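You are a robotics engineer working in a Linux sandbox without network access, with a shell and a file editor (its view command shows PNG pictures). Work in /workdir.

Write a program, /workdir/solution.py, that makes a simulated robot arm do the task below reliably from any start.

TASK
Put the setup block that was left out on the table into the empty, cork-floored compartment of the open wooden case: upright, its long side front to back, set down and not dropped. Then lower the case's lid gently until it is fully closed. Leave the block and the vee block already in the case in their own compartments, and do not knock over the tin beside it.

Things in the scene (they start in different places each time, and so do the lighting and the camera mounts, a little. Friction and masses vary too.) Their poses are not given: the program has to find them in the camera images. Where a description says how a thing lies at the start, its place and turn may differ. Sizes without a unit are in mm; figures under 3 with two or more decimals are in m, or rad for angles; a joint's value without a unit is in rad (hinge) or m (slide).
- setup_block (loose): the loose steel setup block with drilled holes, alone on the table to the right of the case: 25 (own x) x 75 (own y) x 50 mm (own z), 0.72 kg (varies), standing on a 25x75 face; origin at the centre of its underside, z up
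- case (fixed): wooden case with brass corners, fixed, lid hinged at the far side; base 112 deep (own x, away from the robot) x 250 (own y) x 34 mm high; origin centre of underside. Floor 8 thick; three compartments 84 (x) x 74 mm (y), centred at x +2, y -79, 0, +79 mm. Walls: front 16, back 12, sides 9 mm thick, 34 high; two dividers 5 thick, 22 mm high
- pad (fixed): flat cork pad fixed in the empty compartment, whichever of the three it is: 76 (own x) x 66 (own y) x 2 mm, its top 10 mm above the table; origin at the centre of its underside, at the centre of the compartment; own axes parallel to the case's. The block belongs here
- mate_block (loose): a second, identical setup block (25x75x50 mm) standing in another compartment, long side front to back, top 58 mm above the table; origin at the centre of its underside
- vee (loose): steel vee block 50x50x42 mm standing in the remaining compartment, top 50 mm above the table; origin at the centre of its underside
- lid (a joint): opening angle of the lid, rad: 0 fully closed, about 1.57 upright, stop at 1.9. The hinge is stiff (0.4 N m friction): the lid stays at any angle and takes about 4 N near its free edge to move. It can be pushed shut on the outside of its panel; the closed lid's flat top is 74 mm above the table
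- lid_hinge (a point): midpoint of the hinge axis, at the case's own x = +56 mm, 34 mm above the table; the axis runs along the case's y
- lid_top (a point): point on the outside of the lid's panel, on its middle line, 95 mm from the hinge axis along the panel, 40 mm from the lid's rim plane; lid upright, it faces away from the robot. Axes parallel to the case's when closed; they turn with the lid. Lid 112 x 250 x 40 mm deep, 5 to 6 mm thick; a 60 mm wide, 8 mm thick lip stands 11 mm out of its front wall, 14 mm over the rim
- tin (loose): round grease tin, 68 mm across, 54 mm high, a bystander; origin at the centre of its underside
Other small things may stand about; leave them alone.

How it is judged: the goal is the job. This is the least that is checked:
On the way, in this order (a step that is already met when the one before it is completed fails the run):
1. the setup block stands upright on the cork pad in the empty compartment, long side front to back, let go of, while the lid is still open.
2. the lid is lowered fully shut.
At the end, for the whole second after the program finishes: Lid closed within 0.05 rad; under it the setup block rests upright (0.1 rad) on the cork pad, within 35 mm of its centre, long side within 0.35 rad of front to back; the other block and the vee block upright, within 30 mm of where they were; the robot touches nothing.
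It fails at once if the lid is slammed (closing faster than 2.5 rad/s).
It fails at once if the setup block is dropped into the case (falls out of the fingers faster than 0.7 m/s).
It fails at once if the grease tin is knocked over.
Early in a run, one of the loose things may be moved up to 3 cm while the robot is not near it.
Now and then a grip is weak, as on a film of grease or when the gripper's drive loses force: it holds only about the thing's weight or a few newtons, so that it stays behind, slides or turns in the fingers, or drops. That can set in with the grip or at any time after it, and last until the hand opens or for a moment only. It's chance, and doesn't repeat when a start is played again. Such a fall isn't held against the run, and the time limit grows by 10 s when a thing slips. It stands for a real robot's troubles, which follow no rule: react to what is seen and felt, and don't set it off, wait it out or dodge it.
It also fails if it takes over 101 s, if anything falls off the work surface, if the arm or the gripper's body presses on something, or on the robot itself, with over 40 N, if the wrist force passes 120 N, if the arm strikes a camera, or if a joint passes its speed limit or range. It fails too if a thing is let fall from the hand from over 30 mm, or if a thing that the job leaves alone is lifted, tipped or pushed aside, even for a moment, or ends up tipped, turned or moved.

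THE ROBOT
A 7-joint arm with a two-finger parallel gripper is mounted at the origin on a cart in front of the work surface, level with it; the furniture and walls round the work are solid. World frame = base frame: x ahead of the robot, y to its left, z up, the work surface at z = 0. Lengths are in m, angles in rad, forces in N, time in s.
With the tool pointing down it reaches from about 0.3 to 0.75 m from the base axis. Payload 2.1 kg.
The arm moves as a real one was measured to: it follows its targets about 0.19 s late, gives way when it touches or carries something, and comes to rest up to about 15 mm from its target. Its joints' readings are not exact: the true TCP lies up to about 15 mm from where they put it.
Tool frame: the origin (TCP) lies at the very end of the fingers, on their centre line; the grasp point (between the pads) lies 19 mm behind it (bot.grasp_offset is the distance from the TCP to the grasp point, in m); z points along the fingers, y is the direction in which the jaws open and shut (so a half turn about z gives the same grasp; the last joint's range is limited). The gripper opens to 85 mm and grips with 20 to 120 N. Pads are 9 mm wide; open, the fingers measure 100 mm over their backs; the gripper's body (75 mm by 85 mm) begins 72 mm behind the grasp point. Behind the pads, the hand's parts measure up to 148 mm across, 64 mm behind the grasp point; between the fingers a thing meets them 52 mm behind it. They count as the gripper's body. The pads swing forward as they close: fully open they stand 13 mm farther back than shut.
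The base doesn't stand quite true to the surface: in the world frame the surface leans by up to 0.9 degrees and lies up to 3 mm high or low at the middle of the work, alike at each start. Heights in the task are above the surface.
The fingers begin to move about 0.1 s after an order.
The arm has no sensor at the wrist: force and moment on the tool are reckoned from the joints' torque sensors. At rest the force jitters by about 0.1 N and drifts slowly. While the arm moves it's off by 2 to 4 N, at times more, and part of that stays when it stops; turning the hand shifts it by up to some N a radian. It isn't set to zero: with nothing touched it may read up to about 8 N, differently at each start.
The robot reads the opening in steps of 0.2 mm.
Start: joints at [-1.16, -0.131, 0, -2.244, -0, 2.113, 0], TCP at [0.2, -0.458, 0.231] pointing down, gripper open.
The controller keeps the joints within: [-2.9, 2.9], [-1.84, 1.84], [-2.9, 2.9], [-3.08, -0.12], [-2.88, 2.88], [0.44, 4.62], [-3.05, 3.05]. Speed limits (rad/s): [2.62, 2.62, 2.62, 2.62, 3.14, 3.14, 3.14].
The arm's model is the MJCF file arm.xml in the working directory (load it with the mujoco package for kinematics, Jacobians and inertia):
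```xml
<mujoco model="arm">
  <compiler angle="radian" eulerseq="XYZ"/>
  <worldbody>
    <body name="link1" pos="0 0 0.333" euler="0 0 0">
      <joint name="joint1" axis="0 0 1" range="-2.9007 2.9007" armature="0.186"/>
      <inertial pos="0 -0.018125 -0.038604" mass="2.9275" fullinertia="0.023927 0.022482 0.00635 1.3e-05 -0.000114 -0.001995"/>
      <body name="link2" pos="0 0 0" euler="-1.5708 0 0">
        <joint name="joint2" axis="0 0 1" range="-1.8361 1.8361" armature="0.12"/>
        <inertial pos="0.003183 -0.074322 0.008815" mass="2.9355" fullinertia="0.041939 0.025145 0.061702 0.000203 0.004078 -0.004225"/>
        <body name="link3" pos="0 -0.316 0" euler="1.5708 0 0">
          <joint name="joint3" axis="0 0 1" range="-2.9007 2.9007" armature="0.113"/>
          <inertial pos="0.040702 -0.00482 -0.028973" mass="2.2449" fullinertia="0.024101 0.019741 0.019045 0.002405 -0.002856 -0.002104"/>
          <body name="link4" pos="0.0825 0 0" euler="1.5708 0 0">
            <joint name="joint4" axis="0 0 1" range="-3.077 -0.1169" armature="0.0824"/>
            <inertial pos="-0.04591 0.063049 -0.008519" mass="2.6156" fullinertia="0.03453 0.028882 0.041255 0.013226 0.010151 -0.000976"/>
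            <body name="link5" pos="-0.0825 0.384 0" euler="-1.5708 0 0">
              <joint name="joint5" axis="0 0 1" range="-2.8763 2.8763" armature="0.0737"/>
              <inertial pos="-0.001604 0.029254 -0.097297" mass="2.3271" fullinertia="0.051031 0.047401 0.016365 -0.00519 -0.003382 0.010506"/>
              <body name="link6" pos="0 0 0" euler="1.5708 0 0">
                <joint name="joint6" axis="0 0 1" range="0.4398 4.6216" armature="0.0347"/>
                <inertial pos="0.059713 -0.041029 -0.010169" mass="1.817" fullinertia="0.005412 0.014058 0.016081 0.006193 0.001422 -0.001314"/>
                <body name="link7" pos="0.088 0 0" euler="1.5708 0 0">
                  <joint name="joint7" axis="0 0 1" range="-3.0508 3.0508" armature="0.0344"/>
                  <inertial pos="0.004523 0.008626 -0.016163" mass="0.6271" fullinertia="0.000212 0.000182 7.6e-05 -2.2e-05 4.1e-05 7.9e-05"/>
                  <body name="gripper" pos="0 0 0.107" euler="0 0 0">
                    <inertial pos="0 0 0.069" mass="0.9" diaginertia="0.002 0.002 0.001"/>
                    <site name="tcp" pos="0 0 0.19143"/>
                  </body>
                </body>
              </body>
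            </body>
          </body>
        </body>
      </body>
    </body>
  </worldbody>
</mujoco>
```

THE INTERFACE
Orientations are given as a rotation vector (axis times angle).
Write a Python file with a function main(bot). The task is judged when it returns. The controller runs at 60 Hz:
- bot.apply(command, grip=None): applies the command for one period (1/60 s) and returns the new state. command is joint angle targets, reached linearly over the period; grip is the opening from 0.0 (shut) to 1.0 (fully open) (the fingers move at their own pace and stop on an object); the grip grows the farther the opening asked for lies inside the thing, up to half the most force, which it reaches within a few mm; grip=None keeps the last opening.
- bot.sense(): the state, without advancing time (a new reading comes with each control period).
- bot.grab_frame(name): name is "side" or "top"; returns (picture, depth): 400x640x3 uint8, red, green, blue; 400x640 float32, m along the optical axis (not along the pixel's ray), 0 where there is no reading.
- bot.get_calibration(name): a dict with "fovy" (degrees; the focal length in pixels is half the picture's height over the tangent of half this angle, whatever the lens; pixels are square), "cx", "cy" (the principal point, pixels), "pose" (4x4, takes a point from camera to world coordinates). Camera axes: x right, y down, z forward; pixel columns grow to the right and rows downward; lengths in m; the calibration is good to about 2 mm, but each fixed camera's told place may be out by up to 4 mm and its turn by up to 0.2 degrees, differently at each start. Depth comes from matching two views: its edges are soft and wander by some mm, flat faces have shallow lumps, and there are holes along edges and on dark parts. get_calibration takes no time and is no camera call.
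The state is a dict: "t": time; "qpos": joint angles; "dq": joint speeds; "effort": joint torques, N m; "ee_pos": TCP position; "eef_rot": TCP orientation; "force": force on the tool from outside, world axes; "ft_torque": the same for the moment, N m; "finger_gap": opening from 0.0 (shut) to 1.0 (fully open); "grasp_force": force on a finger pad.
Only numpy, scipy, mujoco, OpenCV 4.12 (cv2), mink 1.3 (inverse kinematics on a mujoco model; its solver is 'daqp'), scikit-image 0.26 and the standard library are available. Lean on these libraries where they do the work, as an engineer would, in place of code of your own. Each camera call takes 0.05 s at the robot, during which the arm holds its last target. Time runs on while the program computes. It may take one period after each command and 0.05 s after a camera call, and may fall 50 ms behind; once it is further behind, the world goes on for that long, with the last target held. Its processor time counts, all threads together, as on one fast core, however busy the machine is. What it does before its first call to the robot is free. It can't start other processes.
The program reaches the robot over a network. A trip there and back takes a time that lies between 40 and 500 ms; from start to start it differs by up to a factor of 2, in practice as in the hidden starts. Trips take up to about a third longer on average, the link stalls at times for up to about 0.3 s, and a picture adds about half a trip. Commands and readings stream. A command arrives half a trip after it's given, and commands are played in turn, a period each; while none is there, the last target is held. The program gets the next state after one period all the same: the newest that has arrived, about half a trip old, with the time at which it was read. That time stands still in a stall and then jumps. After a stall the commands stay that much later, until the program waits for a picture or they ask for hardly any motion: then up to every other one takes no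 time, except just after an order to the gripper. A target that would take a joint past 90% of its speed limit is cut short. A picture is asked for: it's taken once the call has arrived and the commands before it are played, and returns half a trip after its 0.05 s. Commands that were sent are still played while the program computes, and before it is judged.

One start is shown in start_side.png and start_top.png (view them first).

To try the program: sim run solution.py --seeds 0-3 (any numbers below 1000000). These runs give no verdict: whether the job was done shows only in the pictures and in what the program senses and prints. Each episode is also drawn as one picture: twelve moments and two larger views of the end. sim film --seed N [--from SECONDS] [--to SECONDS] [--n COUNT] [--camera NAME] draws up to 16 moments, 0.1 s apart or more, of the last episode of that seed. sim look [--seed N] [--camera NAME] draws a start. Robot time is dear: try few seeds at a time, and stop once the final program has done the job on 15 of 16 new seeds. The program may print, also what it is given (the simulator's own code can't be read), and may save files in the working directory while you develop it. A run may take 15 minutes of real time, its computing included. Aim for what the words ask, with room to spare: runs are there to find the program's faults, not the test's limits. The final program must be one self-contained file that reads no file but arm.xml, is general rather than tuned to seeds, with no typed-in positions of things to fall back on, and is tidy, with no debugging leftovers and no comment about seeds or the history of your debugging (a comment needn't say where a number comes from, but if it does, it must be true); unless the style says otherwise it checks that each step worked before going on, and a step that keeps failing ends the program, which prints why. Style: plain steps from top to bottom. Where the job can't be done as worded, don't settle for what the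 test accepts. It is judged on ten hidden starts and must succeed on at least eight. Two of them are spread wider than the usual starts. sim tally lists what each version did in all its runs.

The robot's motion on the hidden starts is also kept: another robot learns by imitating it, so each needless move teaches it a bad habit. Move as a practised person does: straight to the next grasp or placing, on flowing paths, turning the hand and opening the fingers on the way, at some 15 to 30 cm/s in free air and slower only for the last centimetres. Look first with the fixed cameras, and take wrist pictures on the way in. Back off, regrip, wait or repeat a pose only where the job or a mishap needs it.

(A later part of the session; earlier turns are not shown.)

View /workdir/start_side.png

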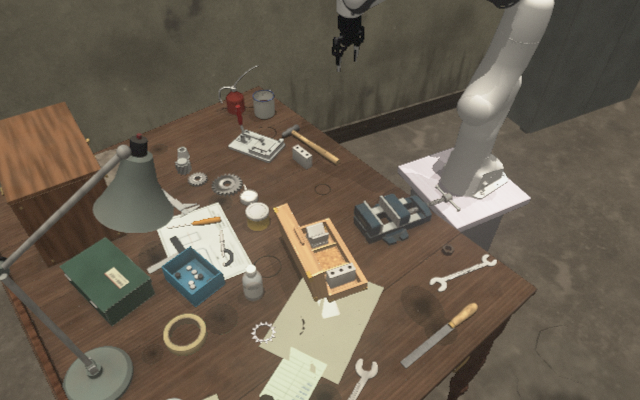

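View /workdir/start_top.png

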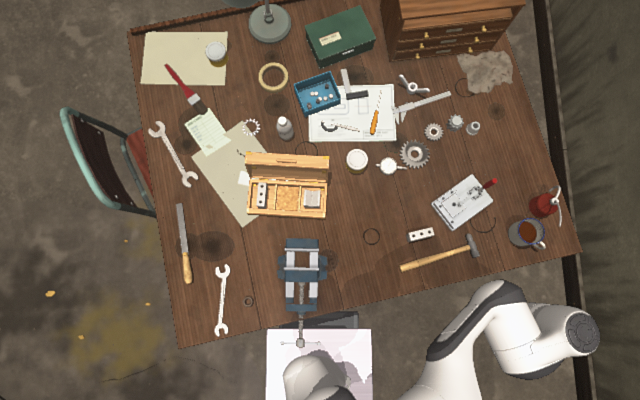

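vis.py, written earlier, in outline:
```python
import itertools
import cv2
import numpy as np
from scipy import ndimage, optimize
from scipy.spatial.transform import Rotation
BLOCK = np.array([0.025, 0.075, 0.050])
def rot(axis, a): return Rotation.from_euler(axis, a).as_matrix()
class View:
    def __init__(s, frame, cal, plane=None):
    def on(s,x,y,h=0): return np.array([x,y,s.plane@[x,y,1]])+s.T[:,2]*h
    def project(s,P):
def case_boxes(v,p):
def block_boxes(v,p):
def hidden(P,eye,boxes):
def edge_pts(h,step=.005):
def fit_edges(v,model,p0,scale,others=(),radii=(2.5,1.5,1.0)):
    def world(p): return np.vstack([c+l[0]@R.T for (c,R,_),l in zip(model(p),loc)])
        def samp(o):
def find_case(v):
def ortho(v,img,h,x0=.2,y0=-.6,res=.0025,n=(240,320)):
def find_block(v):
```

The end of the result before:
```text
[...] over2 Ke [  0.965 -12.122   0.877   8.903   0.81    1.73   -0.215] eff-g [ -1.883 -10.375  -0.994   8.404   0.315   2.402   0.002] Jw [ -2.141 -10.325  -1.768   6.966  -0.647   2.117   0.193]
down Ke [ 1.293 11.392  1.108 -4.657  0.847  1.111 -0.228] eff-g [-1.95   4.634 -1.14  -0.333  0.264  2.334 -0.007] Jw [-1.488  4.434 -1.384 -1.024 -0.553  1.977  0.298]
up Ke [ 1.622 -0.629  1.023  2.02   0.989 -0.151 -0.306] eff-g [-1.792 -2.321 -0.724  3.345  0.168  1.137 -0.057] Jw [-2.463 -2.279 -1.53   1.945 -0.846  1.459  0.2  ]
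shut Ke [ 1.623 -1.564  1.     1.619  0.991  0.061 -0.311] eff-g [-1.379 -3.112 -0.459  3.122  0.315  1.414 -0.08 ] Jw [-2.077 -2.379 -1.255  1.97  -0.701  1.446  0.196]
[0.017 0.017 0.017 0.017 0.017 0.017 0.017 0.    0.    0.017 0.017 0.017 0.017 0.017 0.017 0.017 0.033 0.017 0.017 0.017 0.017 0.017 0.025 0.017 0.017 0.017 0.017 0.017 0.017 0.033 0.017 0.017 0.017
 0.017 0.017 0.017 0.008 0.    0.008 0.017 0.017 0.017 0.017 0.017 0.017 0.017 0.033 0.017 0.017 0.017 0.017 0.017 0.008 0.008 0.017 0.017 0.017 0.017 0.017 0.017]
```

```bash
cd /workdir; cat > ident2.py <<'E'
import pickle,numpy as np,mujoco
from scipy.signal import savgol_filter as sg
np.set_printoptions(precision=3,suppress=True,linewidth=200)
m=mujoco.MjModel.from_xml_path('arm.xml');m.opt.gravity[:]=0;dd=mujoco.MjData(m)
def kin(q,dq):
    dd.qpos[:]=q;dd.qvel[:]=dq;mujoco.mj_forward(m,dd);J=np.zeros((6,7));mujoco.mj_jacBody(m,dd,J[:3],J[3:],m.body('gripper').id)
    M=np.zeros((7,7));mujoco.mj_fullM(m,dd,M);Jt=np.zeros((3,7));mujoco.mj_jacSite(m,dd,Jt,None,0)
    return J,M,dd.qfrc_bias.copy(),Jt
segs=[]
for f,rs in [('ex/0.557_0.160.pkl',[(0,192,0),(192,288,0),(456,636,1),(636,744,1),(744,880,1),(1004,1184,0)]),('ex/0.538_0.234.pkl',[(0,192,0),(192,288,0),(456,636,1),(636,744,1),(744,880,1)]),('ex/0.561_0.191.pkl',[(0,192,0),(192,288,0)])]:
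    d=pickle.load(open(f,'rb'));L=d['log']
    for a,b,ld in rs:
        t=np.array([l[4]['t'] for l in L[a:b]]);t0=np.percentile(t-np.arange(b-a)/60,70)
        u,k=np.unique(t,return_index=True);T=t0+np.arange(b-a)/60
        I=lambda key:np.array([np.interp(T,u,np.array([l[4][key] for l in L[a:b]])[k,j]) for j in range(7)]).T
        q=I('qpos');dq=sg(I('dq'),7,2,axis=0);ddq=sg(I('dq'),9,2,deriv=1,delta=1/60,axis=0)
        K=[kin(*x) for x in zip(q,dq)]
        segs.append(dict(q=q,dq=dq,ddq=ddq,K=K,c=np.array([l[0] for l in L[a:b]]),ld=ld,s=110 if a==1004 else 0,f=f))
def rows(S,dl):
    A=[];B=[];js=[]
    for i in range(max(S['s'],1),len(S['q'])):
        J,M,C,Jt=S['K'][i];e=S['c'][max(0,i-dl)]-S['q'][i];v=S['dq'][i];P=J[:3].T@J[:3];R=J[3:].T@J[3:]
        X=np.c_[np.diag(e),P@e,R@e,-np.diag(v),-P@v,-R@v,-np.diag(np.sign(v))]
        y=M@S['ddq'][i]+C+S['ld']*.72*(Jt.T@(np.array([0,0,9.81])+Jt@S['ddq'][i]))
        k=abs(v)>.02;A.append(X[k]);B.append(y[k]);js.append(np.arange(7)[k])
    return np.vstack(A),np.concatenate(B),np.concatenate(js)
R=[{dl:rows(S,dl) for dl in range(8,32)} for S in segs]
x0=np.r_[40,30,50,25,35,25,10,400,15,4,6,5,5,3,2,1,37,2,[.4]*7];x=x0.copy()
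W=np.diag(1/np.r_[[.3]*7,300,10,[3]*7,30,2,[.5]*7])
for it in range(8):
    dls=[min(r,key=lambda dl:np.abs(r[dl][0]@x-r[dl][1]).mean()) for r in R]
    A,B,js=[np.concatenate([r[dl][i] for r,dl in zip(R,dls)]) for i in range(3)]
    w=1/np.sqrt(1+((A@x-B)/.3)**2)
    x=np.linalg.lstsq(np.vstack([A*w[:,None],W*3]),np.r_[B*w,W@x0*3],rcond=None)[0]
print(dls,x[:7],x[7:9],x[9:16],x[16:18],x[18:],[np.median(abs(A@x-B)[js==j]).round(2) for j in range(7)],np.bincount(js),sep='\n')
E
python ident2.py
```

```text
[22, 20, 25, 25, 25, 25, 20, 20, 22, 19, 22, 22, 26]
[39.999 29.997 50.    24.992 35.    25.001  9.999]
[393.592  10.533]
[5.929 6.748 5.019 5.995 3.    2.306 1.124]
[29.967  1.378]
[0.61  0.321 0.431 0.801 0.4   0.587 0.338]
[np.float64(0.39), np.float64(0.13), np.float64(0.18), np.float64(0.23), np.float64(nan), np.float64(0.08), np.float64(0.03)]
[533 987  45 710   0 749 508]
numpy/_core/fromnumeric.py:3860: RuntimeWarning: Mean of empty slice.
  return _methods._mean(a, axis=axis, dtype=dtype,
numpy/_core/_methods.py:144: RuntimeWarning: invalid value encountered in scalar divide
  ret = ret.dtype.type(ret / rcount)
```

```bash
cd /workdir; cat > t4.py <<'E'
from vis import *
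import pickle,glob
ims=[]
for f in ['ex/0.557_0.160.pkl','ex/0.538_0.234.pkl','ex/0.561_0.191.pkl']:
    d=pickle.load(open(f,'rb'));row=[]
    for tag,n,fr,s,i in d['pics']:
        if tag in('hover','low','over','up') and n=='side':
            v=View(fr,d['cal'][n]);R=Rotation.from_rotvec(s['eef_rot']).as_matrix()
            L=((v.pts-s['ee_pos'])@R).reshape(-1,3);c=v.rgb.reshape(-1,3)
            r=np.hypot(L[:,0],L[:,1]);k=(r<.11)&(L[:,2]<.02)&(L[:,2]>-.40)
            im=np.full((660,440,3),(120,60,0),'u1')
            for z in range(0,401,50):cv2.line(im,(0,630-int(z*1.5)),(170,630-int(z*1.5)),(0,120,0))
            cv2.line(im,(66,0),(66,660),(0,120,0))
            for p,rr,cc in zip(L[k],r[k],c[k]):
                cc=tuple(int(255*(x/255)**.5) for x in cc[::-1])
                cv2.circle(im,(int(rr*1500),int(630+p[2]*1500)),1,cc,-1)
                if -.235<p[2]<-.195:cv2.circle(im,(int(310+p[0]*2000),int(400+p[1]*2000)),1,cc,-1)
            cv2.circle(im,(310,400),88,(0,0,255))
            row.append(im)
    ims.append(np.hstack(row))
cv2.imwrite('a.png',np.vstack(ims))
E
python t4.py
```

View /workdir/a.png

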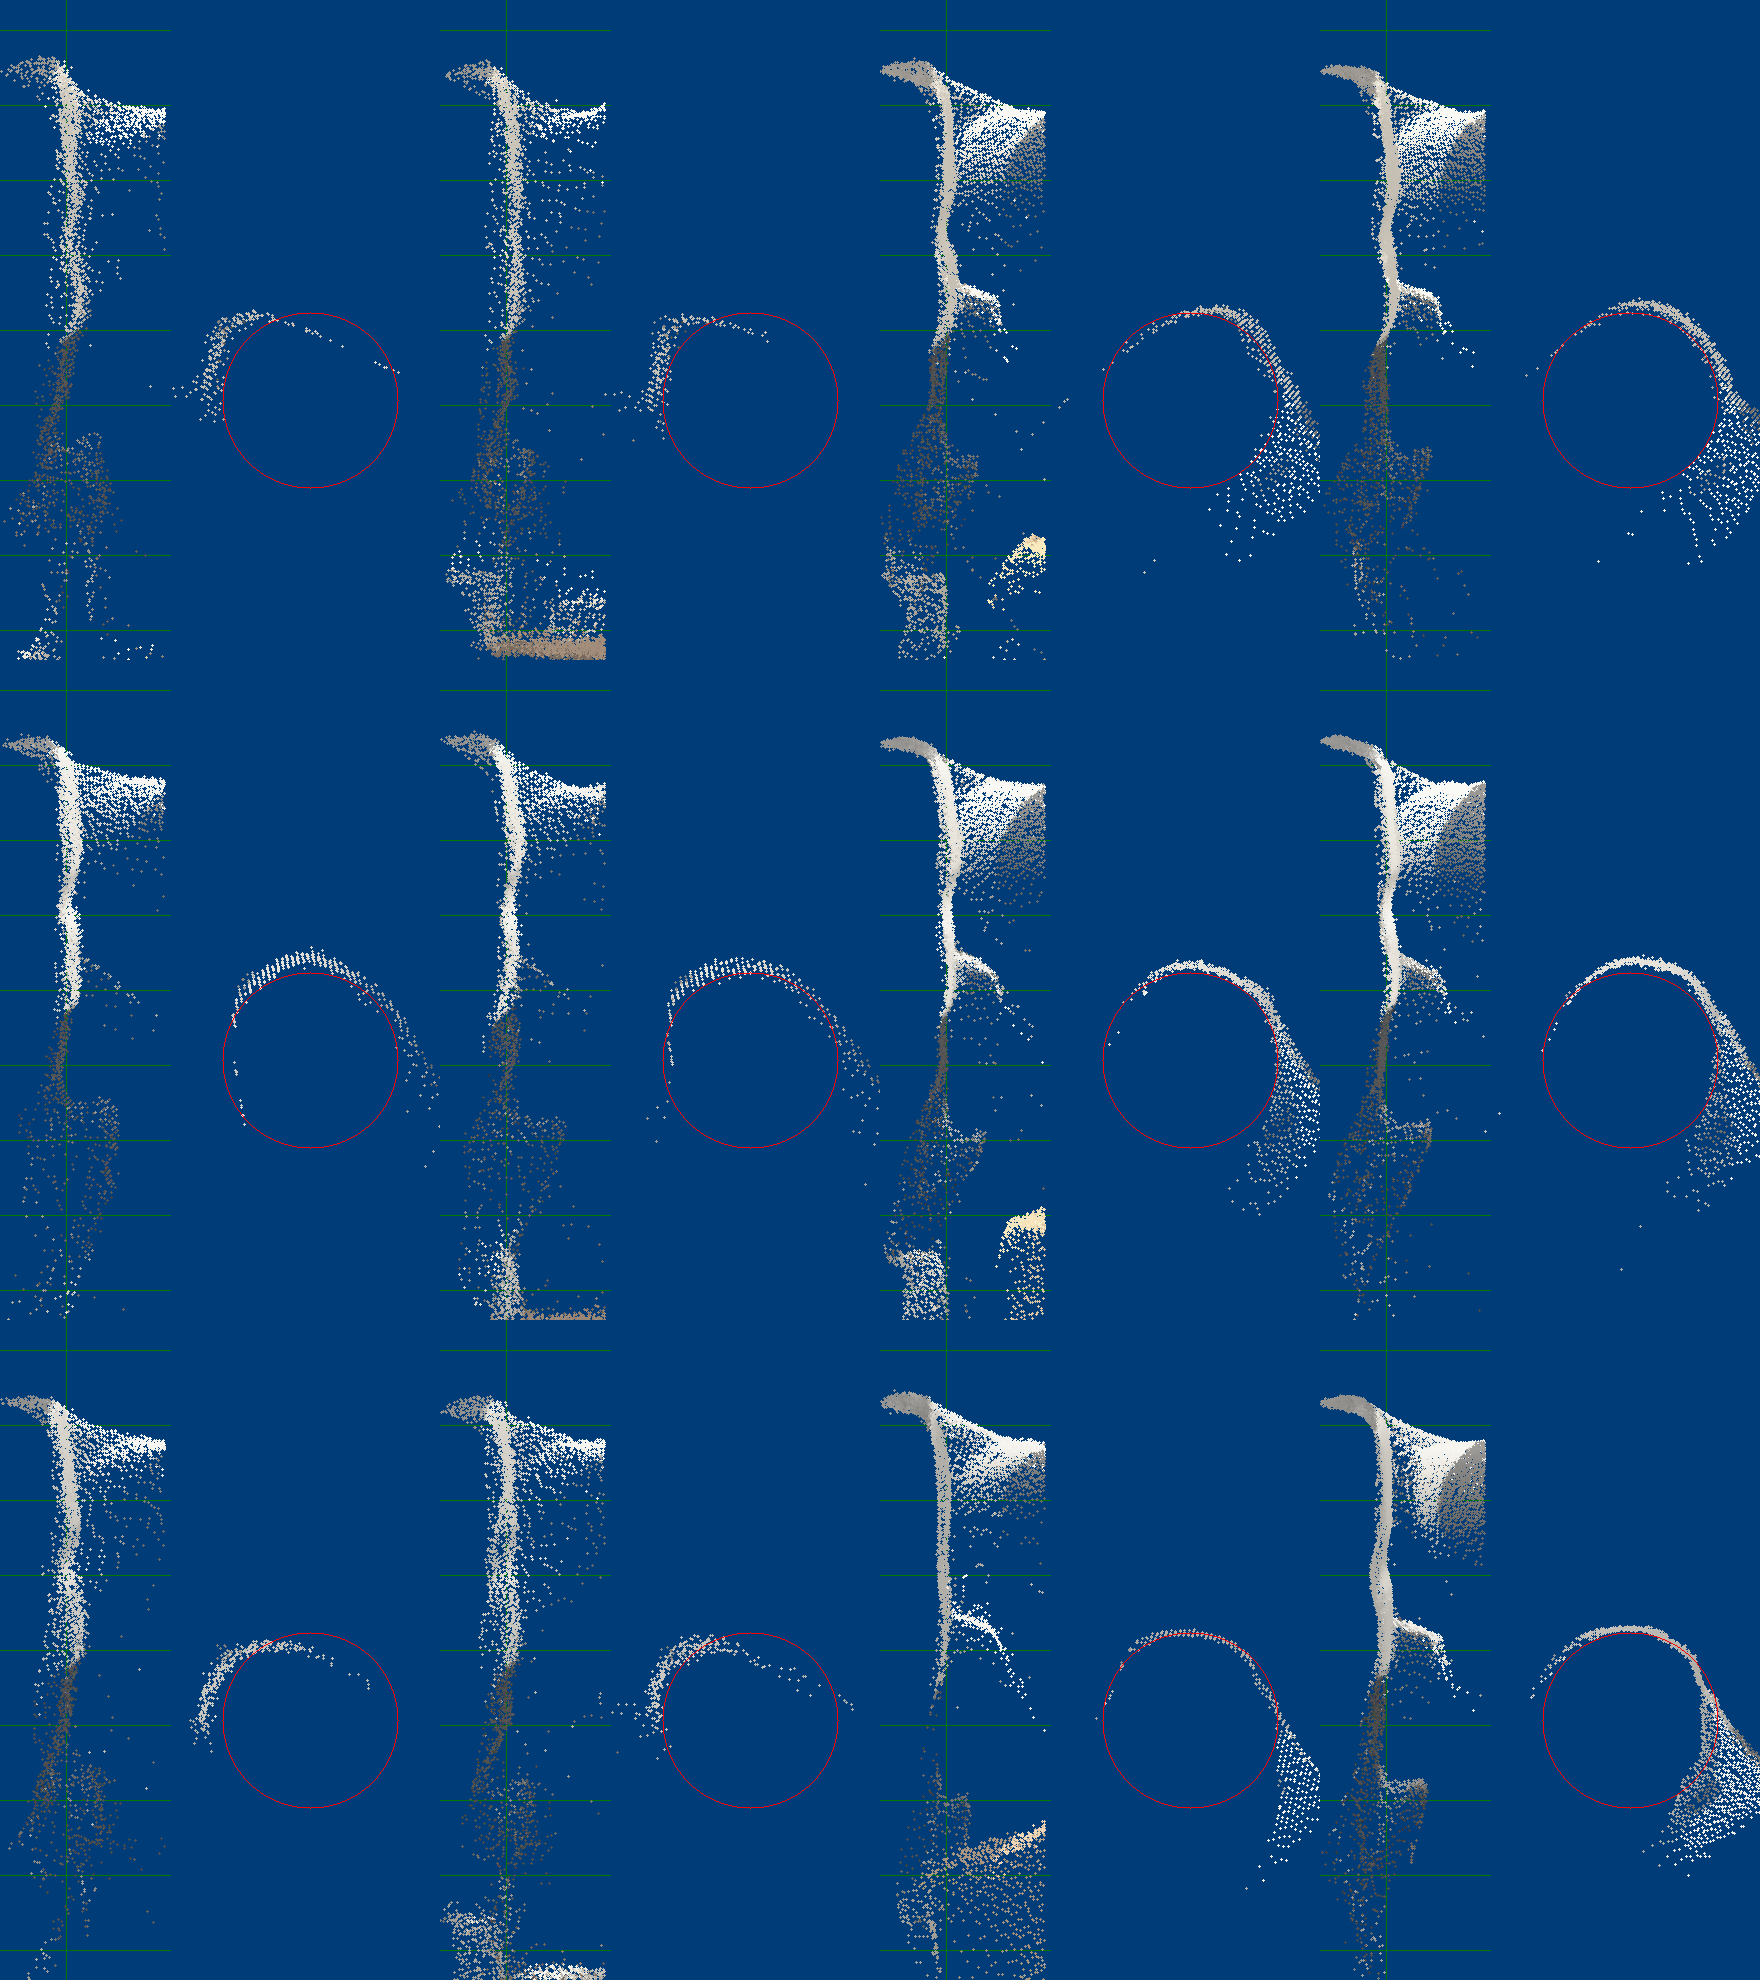

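```bash
cd /workdir; cat > p_head.py <<'E'
"""Put the loose setup block into the empty compartment of the case and shut the lid.

The top camera finds the case and the block. The side camera then measures the case, the block
and the hand against one another, so that its own mounting error and the error of the joint
readings drop out. All places are in the world frame as the side camera sees it.
"""
import itertools
from collections import deque, namedtuple

import cv2
import mink
import mujoco
import numpy as np
from scipy import ndimage
from scipy.spatial.transform import Rotation

# Things (m). A block's frame has x along its length, y across it and z along its 50 mm side.
BLOCK_HALF = np.array([0.0375, 0.0125, 0.025])
BLOCK_WEIGHT = 0.72 * 9.81
BASE_HALF = np.array([0.056, 0.125, 0.017])
LID_HALF = np.array([0.056, 0.125, 0.020])
HINGE = np.array([0.056, 0.0, 0.034])
SLOTS = [np.array([0.002, y, 0.010]) for y in (-0.079, 0.0, 0.079)]  # at the height of the cork

# The hand (m): opening, the white wrist drum with its lower rim, and the black body under it.
FULL_GAP = 0.085
DRUM_RADIUS, DRUM_RIM, BODY_RADIUS = 0.044, 0.192, 0.0375

DT = 1 / 60
UP = np.array([0.0, 0.0, 1.0])

Box = namedtuple("Box", "centre axes half")
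Case = namedtuple("Case", "origin axes yaw lid")


class Failure(Exception):
    """A step that cannot be completed."""


def turn(axis, angle):
    return Rotation.from_euler(axis, angle).as_matrix()


E
cat > p_vis.py <<'E'
# ---------------------------------------------------------------- pictures and model fitting

class View:
    """One picture with its geometry. The table plane is fitted unless it is handed in."""

    def __init__(self, frame, calibration, plane=None):
        self.rgb = frame[0].astype(np.float32)
        self.depth = np.where(frame[1] > 0, frame[1], np.nan).astype(np.float32)
        self.axes, self.eye = calibration["pose"][:3, :3], calibration["pose"][:3, 3]
        self.focal = len(self.depth) / 2 / np.tan(np.radians(calibration["fovy"]) / 2)
        self.middle = np.array([calibration["cx"], calibration["cy"]])
        self.plane = self.fit_table() if plane is None else plane
        self.level = Rotation.from_rotvec([self.plane[1], -self.plane[0], 0]).as_matrix()

    def cloud(self, stride=1):
        v, u = np.indices(self.depth.shape, dtype=np.float32)[:, ::stride, ::stride]
        rays = np.dstack([(u - self.middle[0]) / self.focal, (v - self.middle[1]) / self.focal,
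                          np.ones_like(u)])
        return self.eye + (rays * self.depth[::stride, ::stride, None]) @ self.axes.T

    def fit_table(self):
        points = self.cloud(3).reshape(-1, 3)
        points = points[(np.hypot(points[:, 0], points[:, 1]) < 0.85) & (points[:, 0] > 0.27)
                        & (abs(points[:, 1]) < 0.42) & (abs(points[:, 2]) < 0.025)]
        rows = np.c_[points[:, :2], np.ones(len(points))]
        inliers = np.ones(len(points), bool)
        for band in (0.010, 0.007, 0.006, 0.006):
            plane = np.linalg.lstsq(rows[inliers], points[inliers, 2], rcond=None)[0]
            inliers = abs(points[:, 2] - rows @ plane) < band
        return plane

    def height(self, points):
        return points[..., 2] - points[..., :2] @ self.plane[:2] - self.plane[2]

    def above(self, xy, height=0.0):
        return np.array([xy[0], xy[1], self.plane @ [xy[0], xy[1], 1] + height])

    def project(self, points):
        """Column, row and depth of world points."""
        local = (points - self.eye) @ self.axes
        return np.concatenate([local[..., :2] / local[..., 2:] * self.focal + self.middle,
                               local[..., 2:]], axis=-1)


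def sample(image, pixels, mode=cv2.INTER_LINEAR):
    return cv2.remap(image, np.ascontiguousarray(pixels[..., :2], np.float32), None, mode)


def hidden(points, eye, boxes):
    """Which points have one of the boxes between them and the eye."""
    result = np.zeros(len(points), bool)
    for centre, axes, half in boxes:
        start, ray = (points - centre) @ axes, (eye - points) @ axes
        ends = np.array([(side * (half - 3e-4) - start) / ray for side in (-1, 1)])
        enter, leave = ends.min(0).max(1), ends.max(0).min(1)
        result |= (enter < leave) & (leave > 0)
    return result


def box_marks(box, eye, spacing):
    """Edge points, their directions and face points, in the box's frame, of the faces it shows."""
    sight = (eye - box.centre) @ box.axes
    sight /= np.linalg.norm(sight)
    edges, directions, faces = [], [], [np.zeros((0, 3))]
    for axis in range(3):
        others = [i for i in range(3) if i != axis]
        count = max(2, int(2 * box.half[axis] / spacing))
        for signs in itertools.product((-1, 1), repeat=2):
            if max(sight[others] * signs) > 0.3:
                line = np.zeros((count, 3))
                line[:, axis] = np.linspace(-1, 1, count) * (box.half[axis] - 0.004)
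                line[:, others] = box.half[others] * signs
                edges.append(line)
                directions.append(np.tile(np.eye(3)[axis], (count, 1)))
        if abs(sight[axis]) > 0.3:
            face = np.full((24, 3), box.half[axis] * np.sign(sight[axis]))
            long_first = sorted(others, key=lambda i: -box.half[i])
            grid = itertools.product(np.linspace(-1, 1, 8), np.linspace(-1, 1, 3))
            face[:, long_first] = np.array(list(grid)) * (box.half[long_first] - 0.009)
            faces.append(face)
    return np.vstack(edges), np.vstack(directions), np.vstack(faces)


def fit(view, shape, directions, guess, spread, reach):
    """Fit a model's edges to the colour picture and its faces to the depth picture.

    shape(parameters) gives the edge points and the face points. The parameters are first
    searched on a grid within guess +- reach, then refined by robust least squares with
    `spread` as their prior. Returns them and the share of the model that the picture bears out.
    """
    guess, spread, reach = (np.array(a, float) for a in (guess, spread, reach))
    edges = shape(guess)[0]
    count = len(edges)
    along = (view.project(edges + 1e-3 * directions) - view.project(edges))[:, :2]
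    across = along[:, ::-1] * [1, -1] / np.linalg.norm(along, axis=1, keepdims=True)

    def linearise(parameters):
        marks = view.project(np.vstack(shape(parameters)))
        slopes = [(view.project(np.vstack(shape(parameters + step / 100))) - marks) * 100
                  for step in np.diag(spread)]
        return marks, np.array(slopes)

    def contrast(pixels, half_width, mode):
        a, b = (sample(view.rgb, pixels[..., :2] + side * half_width * across, mode)
                for side in (-1, 1))
        return np.sqrt(np.einsum("...i,...i", a - b, a - b))

    marks, slopes = linearise(guess)
    steps = np.ceil(reach / spread * np.linalg.norm(slopes[..., :2], axis=2).max(1) / 1.6)
    grid = np.array(list(itertools.product(
        *(np.arange(-n, n + 1) / max(n, 1) * r for n, r in zip(steps, reach / spread)))))
    tried = (marks.astype(np.float32)
             + np.tensordot(grid.astype(np.float32), slopes.astype(np.float32), 1))
    score = np.minimum(contrast(tried[:, :count], 0.8, cv2.INTER_LINEAR) / 50, 1).mean(1)
    depth_miss = sample(view.depth, tried[:, count:], cv2.INTER_NEAREST) - tried[:, count:, 2]
    score += np.nan_to_num(1 / (1 + (depth_miss / 0.015) ** 2), nan=0.5).mean(1)
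    parameters = guess + spread * grid[np.argmax(score - 0.003 * (grid ** 2).sum(1))]

    for window in (2.0, 1.5, 1.0):
        marks, slopes = linearise(parameters)
        shifts = np.arange(-window, window + 0.01, 0.125)
        profile = contrast(marks[:count, :2] + shifts[:, None, None] * across, 0.5, cv2.INTER_CUBIC)
        peak = profile.argmax(0)
        depth_miss = sample(view.depth, marks[None, count:])[0] - marks[count:, 2]
        trust = np.r_[np.minimum(profile.max(0) / 35, 1) * (abs(shifts[peak]) < window),
                      0.5 * np.isfinite(depth_miss)]
        miss = np.r_[shifts[peak] / 0.4, np.nan_to_num(depth_miss) / 0.005]
        rows = np.hstack([(slopes[:, :count, :2] * across).sum(2) / 0.4,
                          slopes[:, count:, 2] / 0.005]).T
        step = np.zeros(len(guess))
        for _ in range(6):
            weight = trust / (1 + (miss - rows @ step) ** 2)
            step = np.linalg.solve(rows.T @ (rows * weight[:, None]) + 4 * np.eye(len(guess)),
                                   rows.T @ (weight * miss) - 4 * (parameters - guess) / spread)
        parameters = parameters + step * spread
    return parameters, min(weight[:count].mean(), 2 * weight[count:].mean())


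def fit_boxes(view, model, guess, spread, reach, screens=(), spacing=0.005):
    """Fit the boxes model(parameters), leaving out what they or the screens hide."""
    boxes = model(guess)
    marks = []
    for box in boxes:
        edges, directions, faces = box_marks(box, view.eye, spacing)
        seen, open_face = (~hidden(box.centre + p @ box.axes.T, view.eye, [*boxes, *screens])
                           for p in (edges, faces))
        marks.append((edges[seen], directions[seen] @ box.axes.T, faces[open_face]))
    if min(sum(len(m[kind]) for m in marks) for kind in (0, 2)) < 4:
        return np.array(guess, float), 0.0

    def shape(parameters):
        placed = list(zip(model(parameters), marks))
        return [np.vstack([box.centre + m[kind] @ box.axes.T for box, m in placed])
                for kind in (0, 2)]

    return fit(view, shape, np.vstack([m[1] for m in marks]), guess, spread, reach)


# ---------------------------------------------------------------- finding things

def case_boxes(case):
    lid_axes = case.axes @ turn("y", case.lid)
    lid_centre = case.origin + case.axes @ HINGE + lid_axes @ (LID_HALF * [-1, 0, 1])
    return [Box(case.origin + case.axes[:, 2] * BASE_HALF[2], case.axes, BASE_HALF),
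            Box(lid_centre, lid_axes, LID_HALF)]


def hand_boxes(tcp, axes, gap):
    """Rough hull of the hand: two fingers, their linkage, and the body with the wrist."""
    parts = [([0, side * (gap / 2 + 0.007), -0.022], [0.011, 0.008, 0.025]) for side in (-1, 1)]
    parts += [([0, 0, -0.075], [0.020, gap / 2 + 0.035, 0.032]),
              ([0, 0, -0.250], [0.045, 0.045, 0.150])]
    return [Box(tcp + axes @ centre, axes, np.array(half)) for centre, half in parts]


def fit_case(view, guess, reach, screens=()):
    """Refine the guess (x, y, yaw, lid angle) of the case."""
    def case_at(p):
        return Case(view.above(p), view.level @ turn("z", p[2]), p[2], p[3])

    found, support = fit_boxes(view, lambda p: case_boxes(case_at(p)), guess,
                               [0.01, 0.01, 0.03, 0.08], reach, screens, spacing=0.008)
    return case_at(found), support


def find_case(top):
    """The raised lid is the largest thing of its height; the base lies in front of it."""
    points = top.cloud()
    height = top.height(points)
    in_reach = (points[..., 0] > 0.3) & (np.hypot(points[..., 0], points[..., 1]) < 0.9)
    labels, _ = ndimage.label(in_reach & (height > 0.11) & (height < 0.17))
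    strips = []
    for label in np.flatnonzero(np.bincount(labels.ravel()) > 200)[1:]:
        strip = points[labels == label, :2]
        along = np.linalg.svd(strip - strip.mean(0), full_matrices=False)[2][0]
        yaw = np.arctan(-along[0] / along[1])
        axes = turn("z", yaw)[:2, :2]
        low, high = np.percentile(strip @ axes, [2, 98], axis=0)
        strips.append((np.abs(high - low - [0.04, 0.24]).sum(), yaw, axes, (low + high) / 2))
    if not strips:
        raise Failure("no open case in sight")
    _, yaw, axes, middle = min(strips, key=lambda strip: strip[0])
    local = points[..., :2] @ axes - middle
    wood = top.rgb[..., 0] > 1.15 * top.rgb[..., 2]
    base = (wood & (abs(local[..., 1]) < 0.11) & (abs(local[..., 0] + 0.125) < 0.075)
            & (abs(height - 0.033) < 0.012))
    if base.sum() < 100:
        raise Failure("no base in front of the lid")
    front = np.percentile(local[base, 0], 2)
    lid = np.pi / 2 + np.arcsin(np.clip((-front - 0.132) / 0.112, -0.5, 0.5))
    origin = axes @ (middle + [front + BASE_HALF[0], 0])
    return fit_case(top, [*origin, yaw, lid], [0.006, 0.006, 0.02, 0.08])[0]


def compartment_heights(view, case):
    points = view.cloud().reshape(-1, 3)
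    local = (points - case.origin) @ case.axes
    return [np.percentile(local[(abs(local - slot)[:, :2] < 0.028).all(1), 2], 85)
            for slot in SLOTS]


def resting_block(view, xy, yaw, attitude):
    """A block on the table; `attitude` turns its frame to say which face it rests on."""
    return Box(view.above(xy, abs(attitude[2]) @ BLOCK_HALF), view.level @ turn("z", yaw) @ attitude,
               BLOCK_HALF)


def fit_resting_block(view, xy, yaw, attitude, reach, screens):
    def model(p):
        return [resting_block(view, p, p[2], attitude)]

    found, support = fit_boxes(view, model, [*xy, yaw], [0.012, 0.012, 0.15], reach, screens)
    return model(found)[0], support


def find_hand(view, tcp, axes):
    """How far the hand is seen from where the readings put it, by the wrist drum and the body."""
    sight = (view.eye - tcp) @ axes
    facing = np.arctan2(sight[1], sight[0])

    def ring(angles, radius, behind):
        return np.array([[radius * np.cos(facing + a), radius * np.sin(facing + a), -b]
                         for a in angles for b in behind]) @ axes.T

    arc = np.linspace(-1, 1, 24)
    flanks = ring([-1.54, 1.54], BODY_RADIUS, np.linspace(0.140, 0.165, 10))
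    edges = tcp + np.vstack([ring(arc, DRUM_RADIUS, [DRUM_RIM]), flanks])
    directions = np.vstack([ring(arc + np.pi / 2, 1, [0]), np.tile(axes[:, 2], (len(flanks), 1))])
    faces = tcp + ring(np.linspace(-0.5, 0.5, 8), DRUM_RADIUS, np.linspace(0.200, 0.216, 4))
    shift, support = fit(view, lambda p: (edges + view.axes @ p, faces + view.axes @ p), directions,
                         np.zeros(3), [0.012] * 3, [0.022, 0.022, 0.0])
    return view.axes @ shift, support


def find_held_block(view, expected, screens):
    """The block in the fingers, which may have slid down or turned about the pads."""
    def model(p):
        return [Box(expected.centre + expected.axes @ p[:3], expected.axes @ turn("y", p[3]), BLOCK_HALF)]

    found, support = fit_boxes(view, model, np.zeros(4), [0.006, 0.003, 0.004, 0.06],
                               [0.010, 0.003, 0.010, 0.1], screens, spacing=0.003)
    return model(found)[0], support


E
cat > t5.py <<'E'
exec(open('p_head.py').read()+open('p_vis.py').read())
import pickle,glob,time
np.set_printoptions(precision=1,suppress=True,linewidth=200)
_fit=fit;last=[]
def fit(view,shape,*a):
    t=time.process_time();p,s=_fit(view,shape,*a);last.append((view.project(np.vstack(shape(p))),time.process_time()-t));return p,s
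def draw(v,uv,c,half,z=6):
    c=np.round(c[:2]).astype(int);x0,y0=c[0]-half[0],c[1]-half[1]
    I=np.pad((np.sqrt(v.rgb/255)*255).astype('u1'),((200,200),(200,200),(0,0)))
    im=cv2.resize(I[200+y0:200+y0+2*half[1],200+x0:200+x0+2*half[0],::-1],None,fx=z,fy=z,interpolation=cv2.INTER_CUBIC)
    for p in uv: cv2.circle(im,tuple(np.round((p[:2]-[x0,y0]+.5)*z-.5).astype(int)),1,(255,0,0),-1)
    return im
if __name__=='__main__':
  rows=[]
  for f in ['ex/0.557_0.160.pkl','ex/0.538_0.234.pkl','ex/0.561_0.191.pkl']:
    d=pickle.load(open(f,'rb'));row=[];top=View(d['pics'][0][2],d['cal']['top']);side=View(d['pics'][1][2],d['cal']['side'])
    c0=find_case(top);t0=last[-1][1];case,sup=fit_case(side,[*c0.origin[:2],c0.yaw,c0.lid],[.018,.018,0,0]);print(f,(case.origin-c0.origin)*1e3,c0[2:],case[2:],sup,t0,last[-1][1],np.array(compartment_heights(top,c0))*1e3)
    for tag,n,fr,s,i in d['pics'][2:]:
        if n=='top':continue
        last.clear()
        v=View(fr,d['cal'][n],side.plane);R=Rotation.from_rotvec(s['eef_rot']).as_matrix()
        off,sup=find_hand(v,s['ee_pos'],R);tcp=s['ee_pos']+off;scr=hand_boxes(tcp,R,s['finger_gap']*.085)+case_boxes(case)
        o=f'{tag} {off*1e3} {sup:.2f}'
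        if tag=='hover':
            b,sup=fit_resting_block(v,d['b'][:2]+.02,d['b'][2]+np.pi/2,np.eye(3),[.04,.04,.2],scr);o+=f' block {(b.centre[:2]-d["b"][:2])*1e3} {sup:.2f}'
        if tag=='grip': rel=(b.centre-tcp)@R;rel[1]=0;print('rel',rel*1e3)
        if tag in('grip','lift','over','over2') and s['grasp_force']<70:
            h,sup=find_held_block(v,Box(tcp+R@rel,R@np.diag([1,-1,-1]),BLOCK_HALF),scr);o+=f' held {(h.centre-tcp)@R*1e3} vs reading {(h.centre-s["ee_pos"])@R*1e3} pitch {h.axes[2,0]:.3f} {R[2,0]:.3f} {sup:.2f}'
        print(o,[round(l[1],2) for l in last])
        if tag in('hover','lift','over','over2'):row.append(draw(v,np.vstack([l[0] for l in last]),v.project(tcp)-[0,20,0],(40,55)))
    rows.append(np.hstack(row))
  cv2.imwrite('a.png',np.vstack(rows))
E
OMP_NUM_THREADS=1 python t5.py
```

View /workdir/a.png

```text
ex/0.557_0.160.pkl [ 6.  -1.1  8.1] (np.float64(0.22298652978249686), np.float64(1.6964810041979268)) (np.float64(0.22116198695654204), np.float64(1.686920609874998)) 0.6206049705701346 0.23860562499999993 0.01062806700000074 [57.1 15.4 43.3]
hover [1.6 8.9 9.4] 0.62 block [3.7 1.4] 0.41 [0.0, 0.01]
low [-1.5  5.5  7.1] 0.65 [0.0]
rel [ 2.6  0.  -6.3]
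grip [-2.4  4.   5.8] 0.75 held [ 4.5 -0.5 -6.7] vs reading [  0.2   1.4 -12.4] pitch 0.016 -0.009 0.50 [0.0, 0.0]
lift [0.6 7.1 7.7] 0.70 held [ 6.6  1.5 -4. ] vs reading [ -0.4  -0.  -11.6] pitch -0.005 -0.008 0.41 [0.0, 0.0]
over [-1.   3.2  7.2] 0.57 held [ 6.5 -1.8 -0.7] vs reading [ 6.1 -5.2 -7.9] pitch -0.006 -0.007 0.39 [0.0, 0.01]
over2 [-1.8  1.6  5.4] 0.57 held [ 5.3 -2.4 -2.7] vs reading [ 3.8 -4.3 -8.1] pitch -0.060 -0.021 0.33 [0.0, 0.01]
down [ 5.8 -2.4  6.7] 0.28 [0.0]
up [-0.2  4.9  7.3] 0.59 [0.0]
shut [-1.1  4.1  6.3] 0.64 [0.0]
ex/0.538_0.234.pkl [ 2.6  4.3 -1.5] (np.float64(-0.20711650089843228), np.float64(1.7539026513699147)) (np.float64(-0.20493478360530698), np.float64(1.7585907850324574)) 0.5694703040311038 0.012054175000001166 0.008030758000000304 [54.7 45.1 12.8]
hover [ 2.9  5.2 -2.2] 0.71 block [18.  15.5] 0.45 [0.0, 0.01]
low [ 0.5  1.1 -5.8] 0.66 [0.0]
rel [ 1.3  0.  -3.3]
grip [ 0.4  0.8 -5.9] 0.68 held [ 3.5 -3.8 -0.2] vs reading [ 3.3 -4.6  5.7] pitch -0.015 -0.005 0.47 [0.0, 0.01]
lift [ 3.   6.1 -1.7] 0.55 held [ 4.  -3.   0.2] vs reading [ 2.5 -9.7  1.9] pitch -0.026 -0.012 0.60 [0.0, 0.01]
over [ 0.9  3.3 -3.1] 0.57 held [ 4.9 -2.   0.4] vs reading [ 5.2 -5.4  3.5] pitch -0.023 -0.008 0.52 [0.0, 0.01]
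over2 [ 0.9  3.6 -3.1] 0.67 held [ 4.8 -1.8 -0.6] vs reading [ 5.  -5.5  2.5] pitch -0.041 -0.013 0.72 [0.0, 0.01]
down [ 1.6  4.1 -1.5] 0.64 [0.0]
up [2.7 6.  0.1] 0.51 [0.0]
shut [3.9 7.1 1.9] 0.53 [0.0]
ex/0.561_0.191.pkl [-6.7  3.7 -5.4] (np.float64(-0.24710230069381614), np.float64(1.6565129136314085)) (np.float64(-0.24461273887310467), np.float64(1.665498447458268)) 0.6757628582801909 0.013920847000001402 0.008639470000002092 [43.9 53.9 10.3]
hover [-3.4  7.   0.2] 0.59 block [-4.9  3.2] 0.63 [0.0, 0.04]
low [-4.7  6.1 -0.4] 0.57 [0.0]
rel [4.1 0.  4.1]
grip [-3.6  6.6  0.1] 0.70 held [5.1 2.9 4.5] vs reading [-2.4  4.   4.5] pitch -0.003 -0.011 0.64 [0.0, 0.01]
lift [-4.7  2.  -4. ] 0.65 held [4.1 1.9 4.2] vs reading [0.6 5.5 8.3] pitch 0.003 -0.011 0.39 [0.0, 0.01]
over [-3.7 -2.6 -5.7] 0.58 [0.0]
over2 [-4.5  3.1 -3.6] 0.48 [0.0]
down [-4.7  3.  -2.3] 0.56 [0.0]
up [-3.6  3.5 -3.1] 0.55 [0.0]
shut [-3.4  3.  -3.8] 0.55 [0.0]
```

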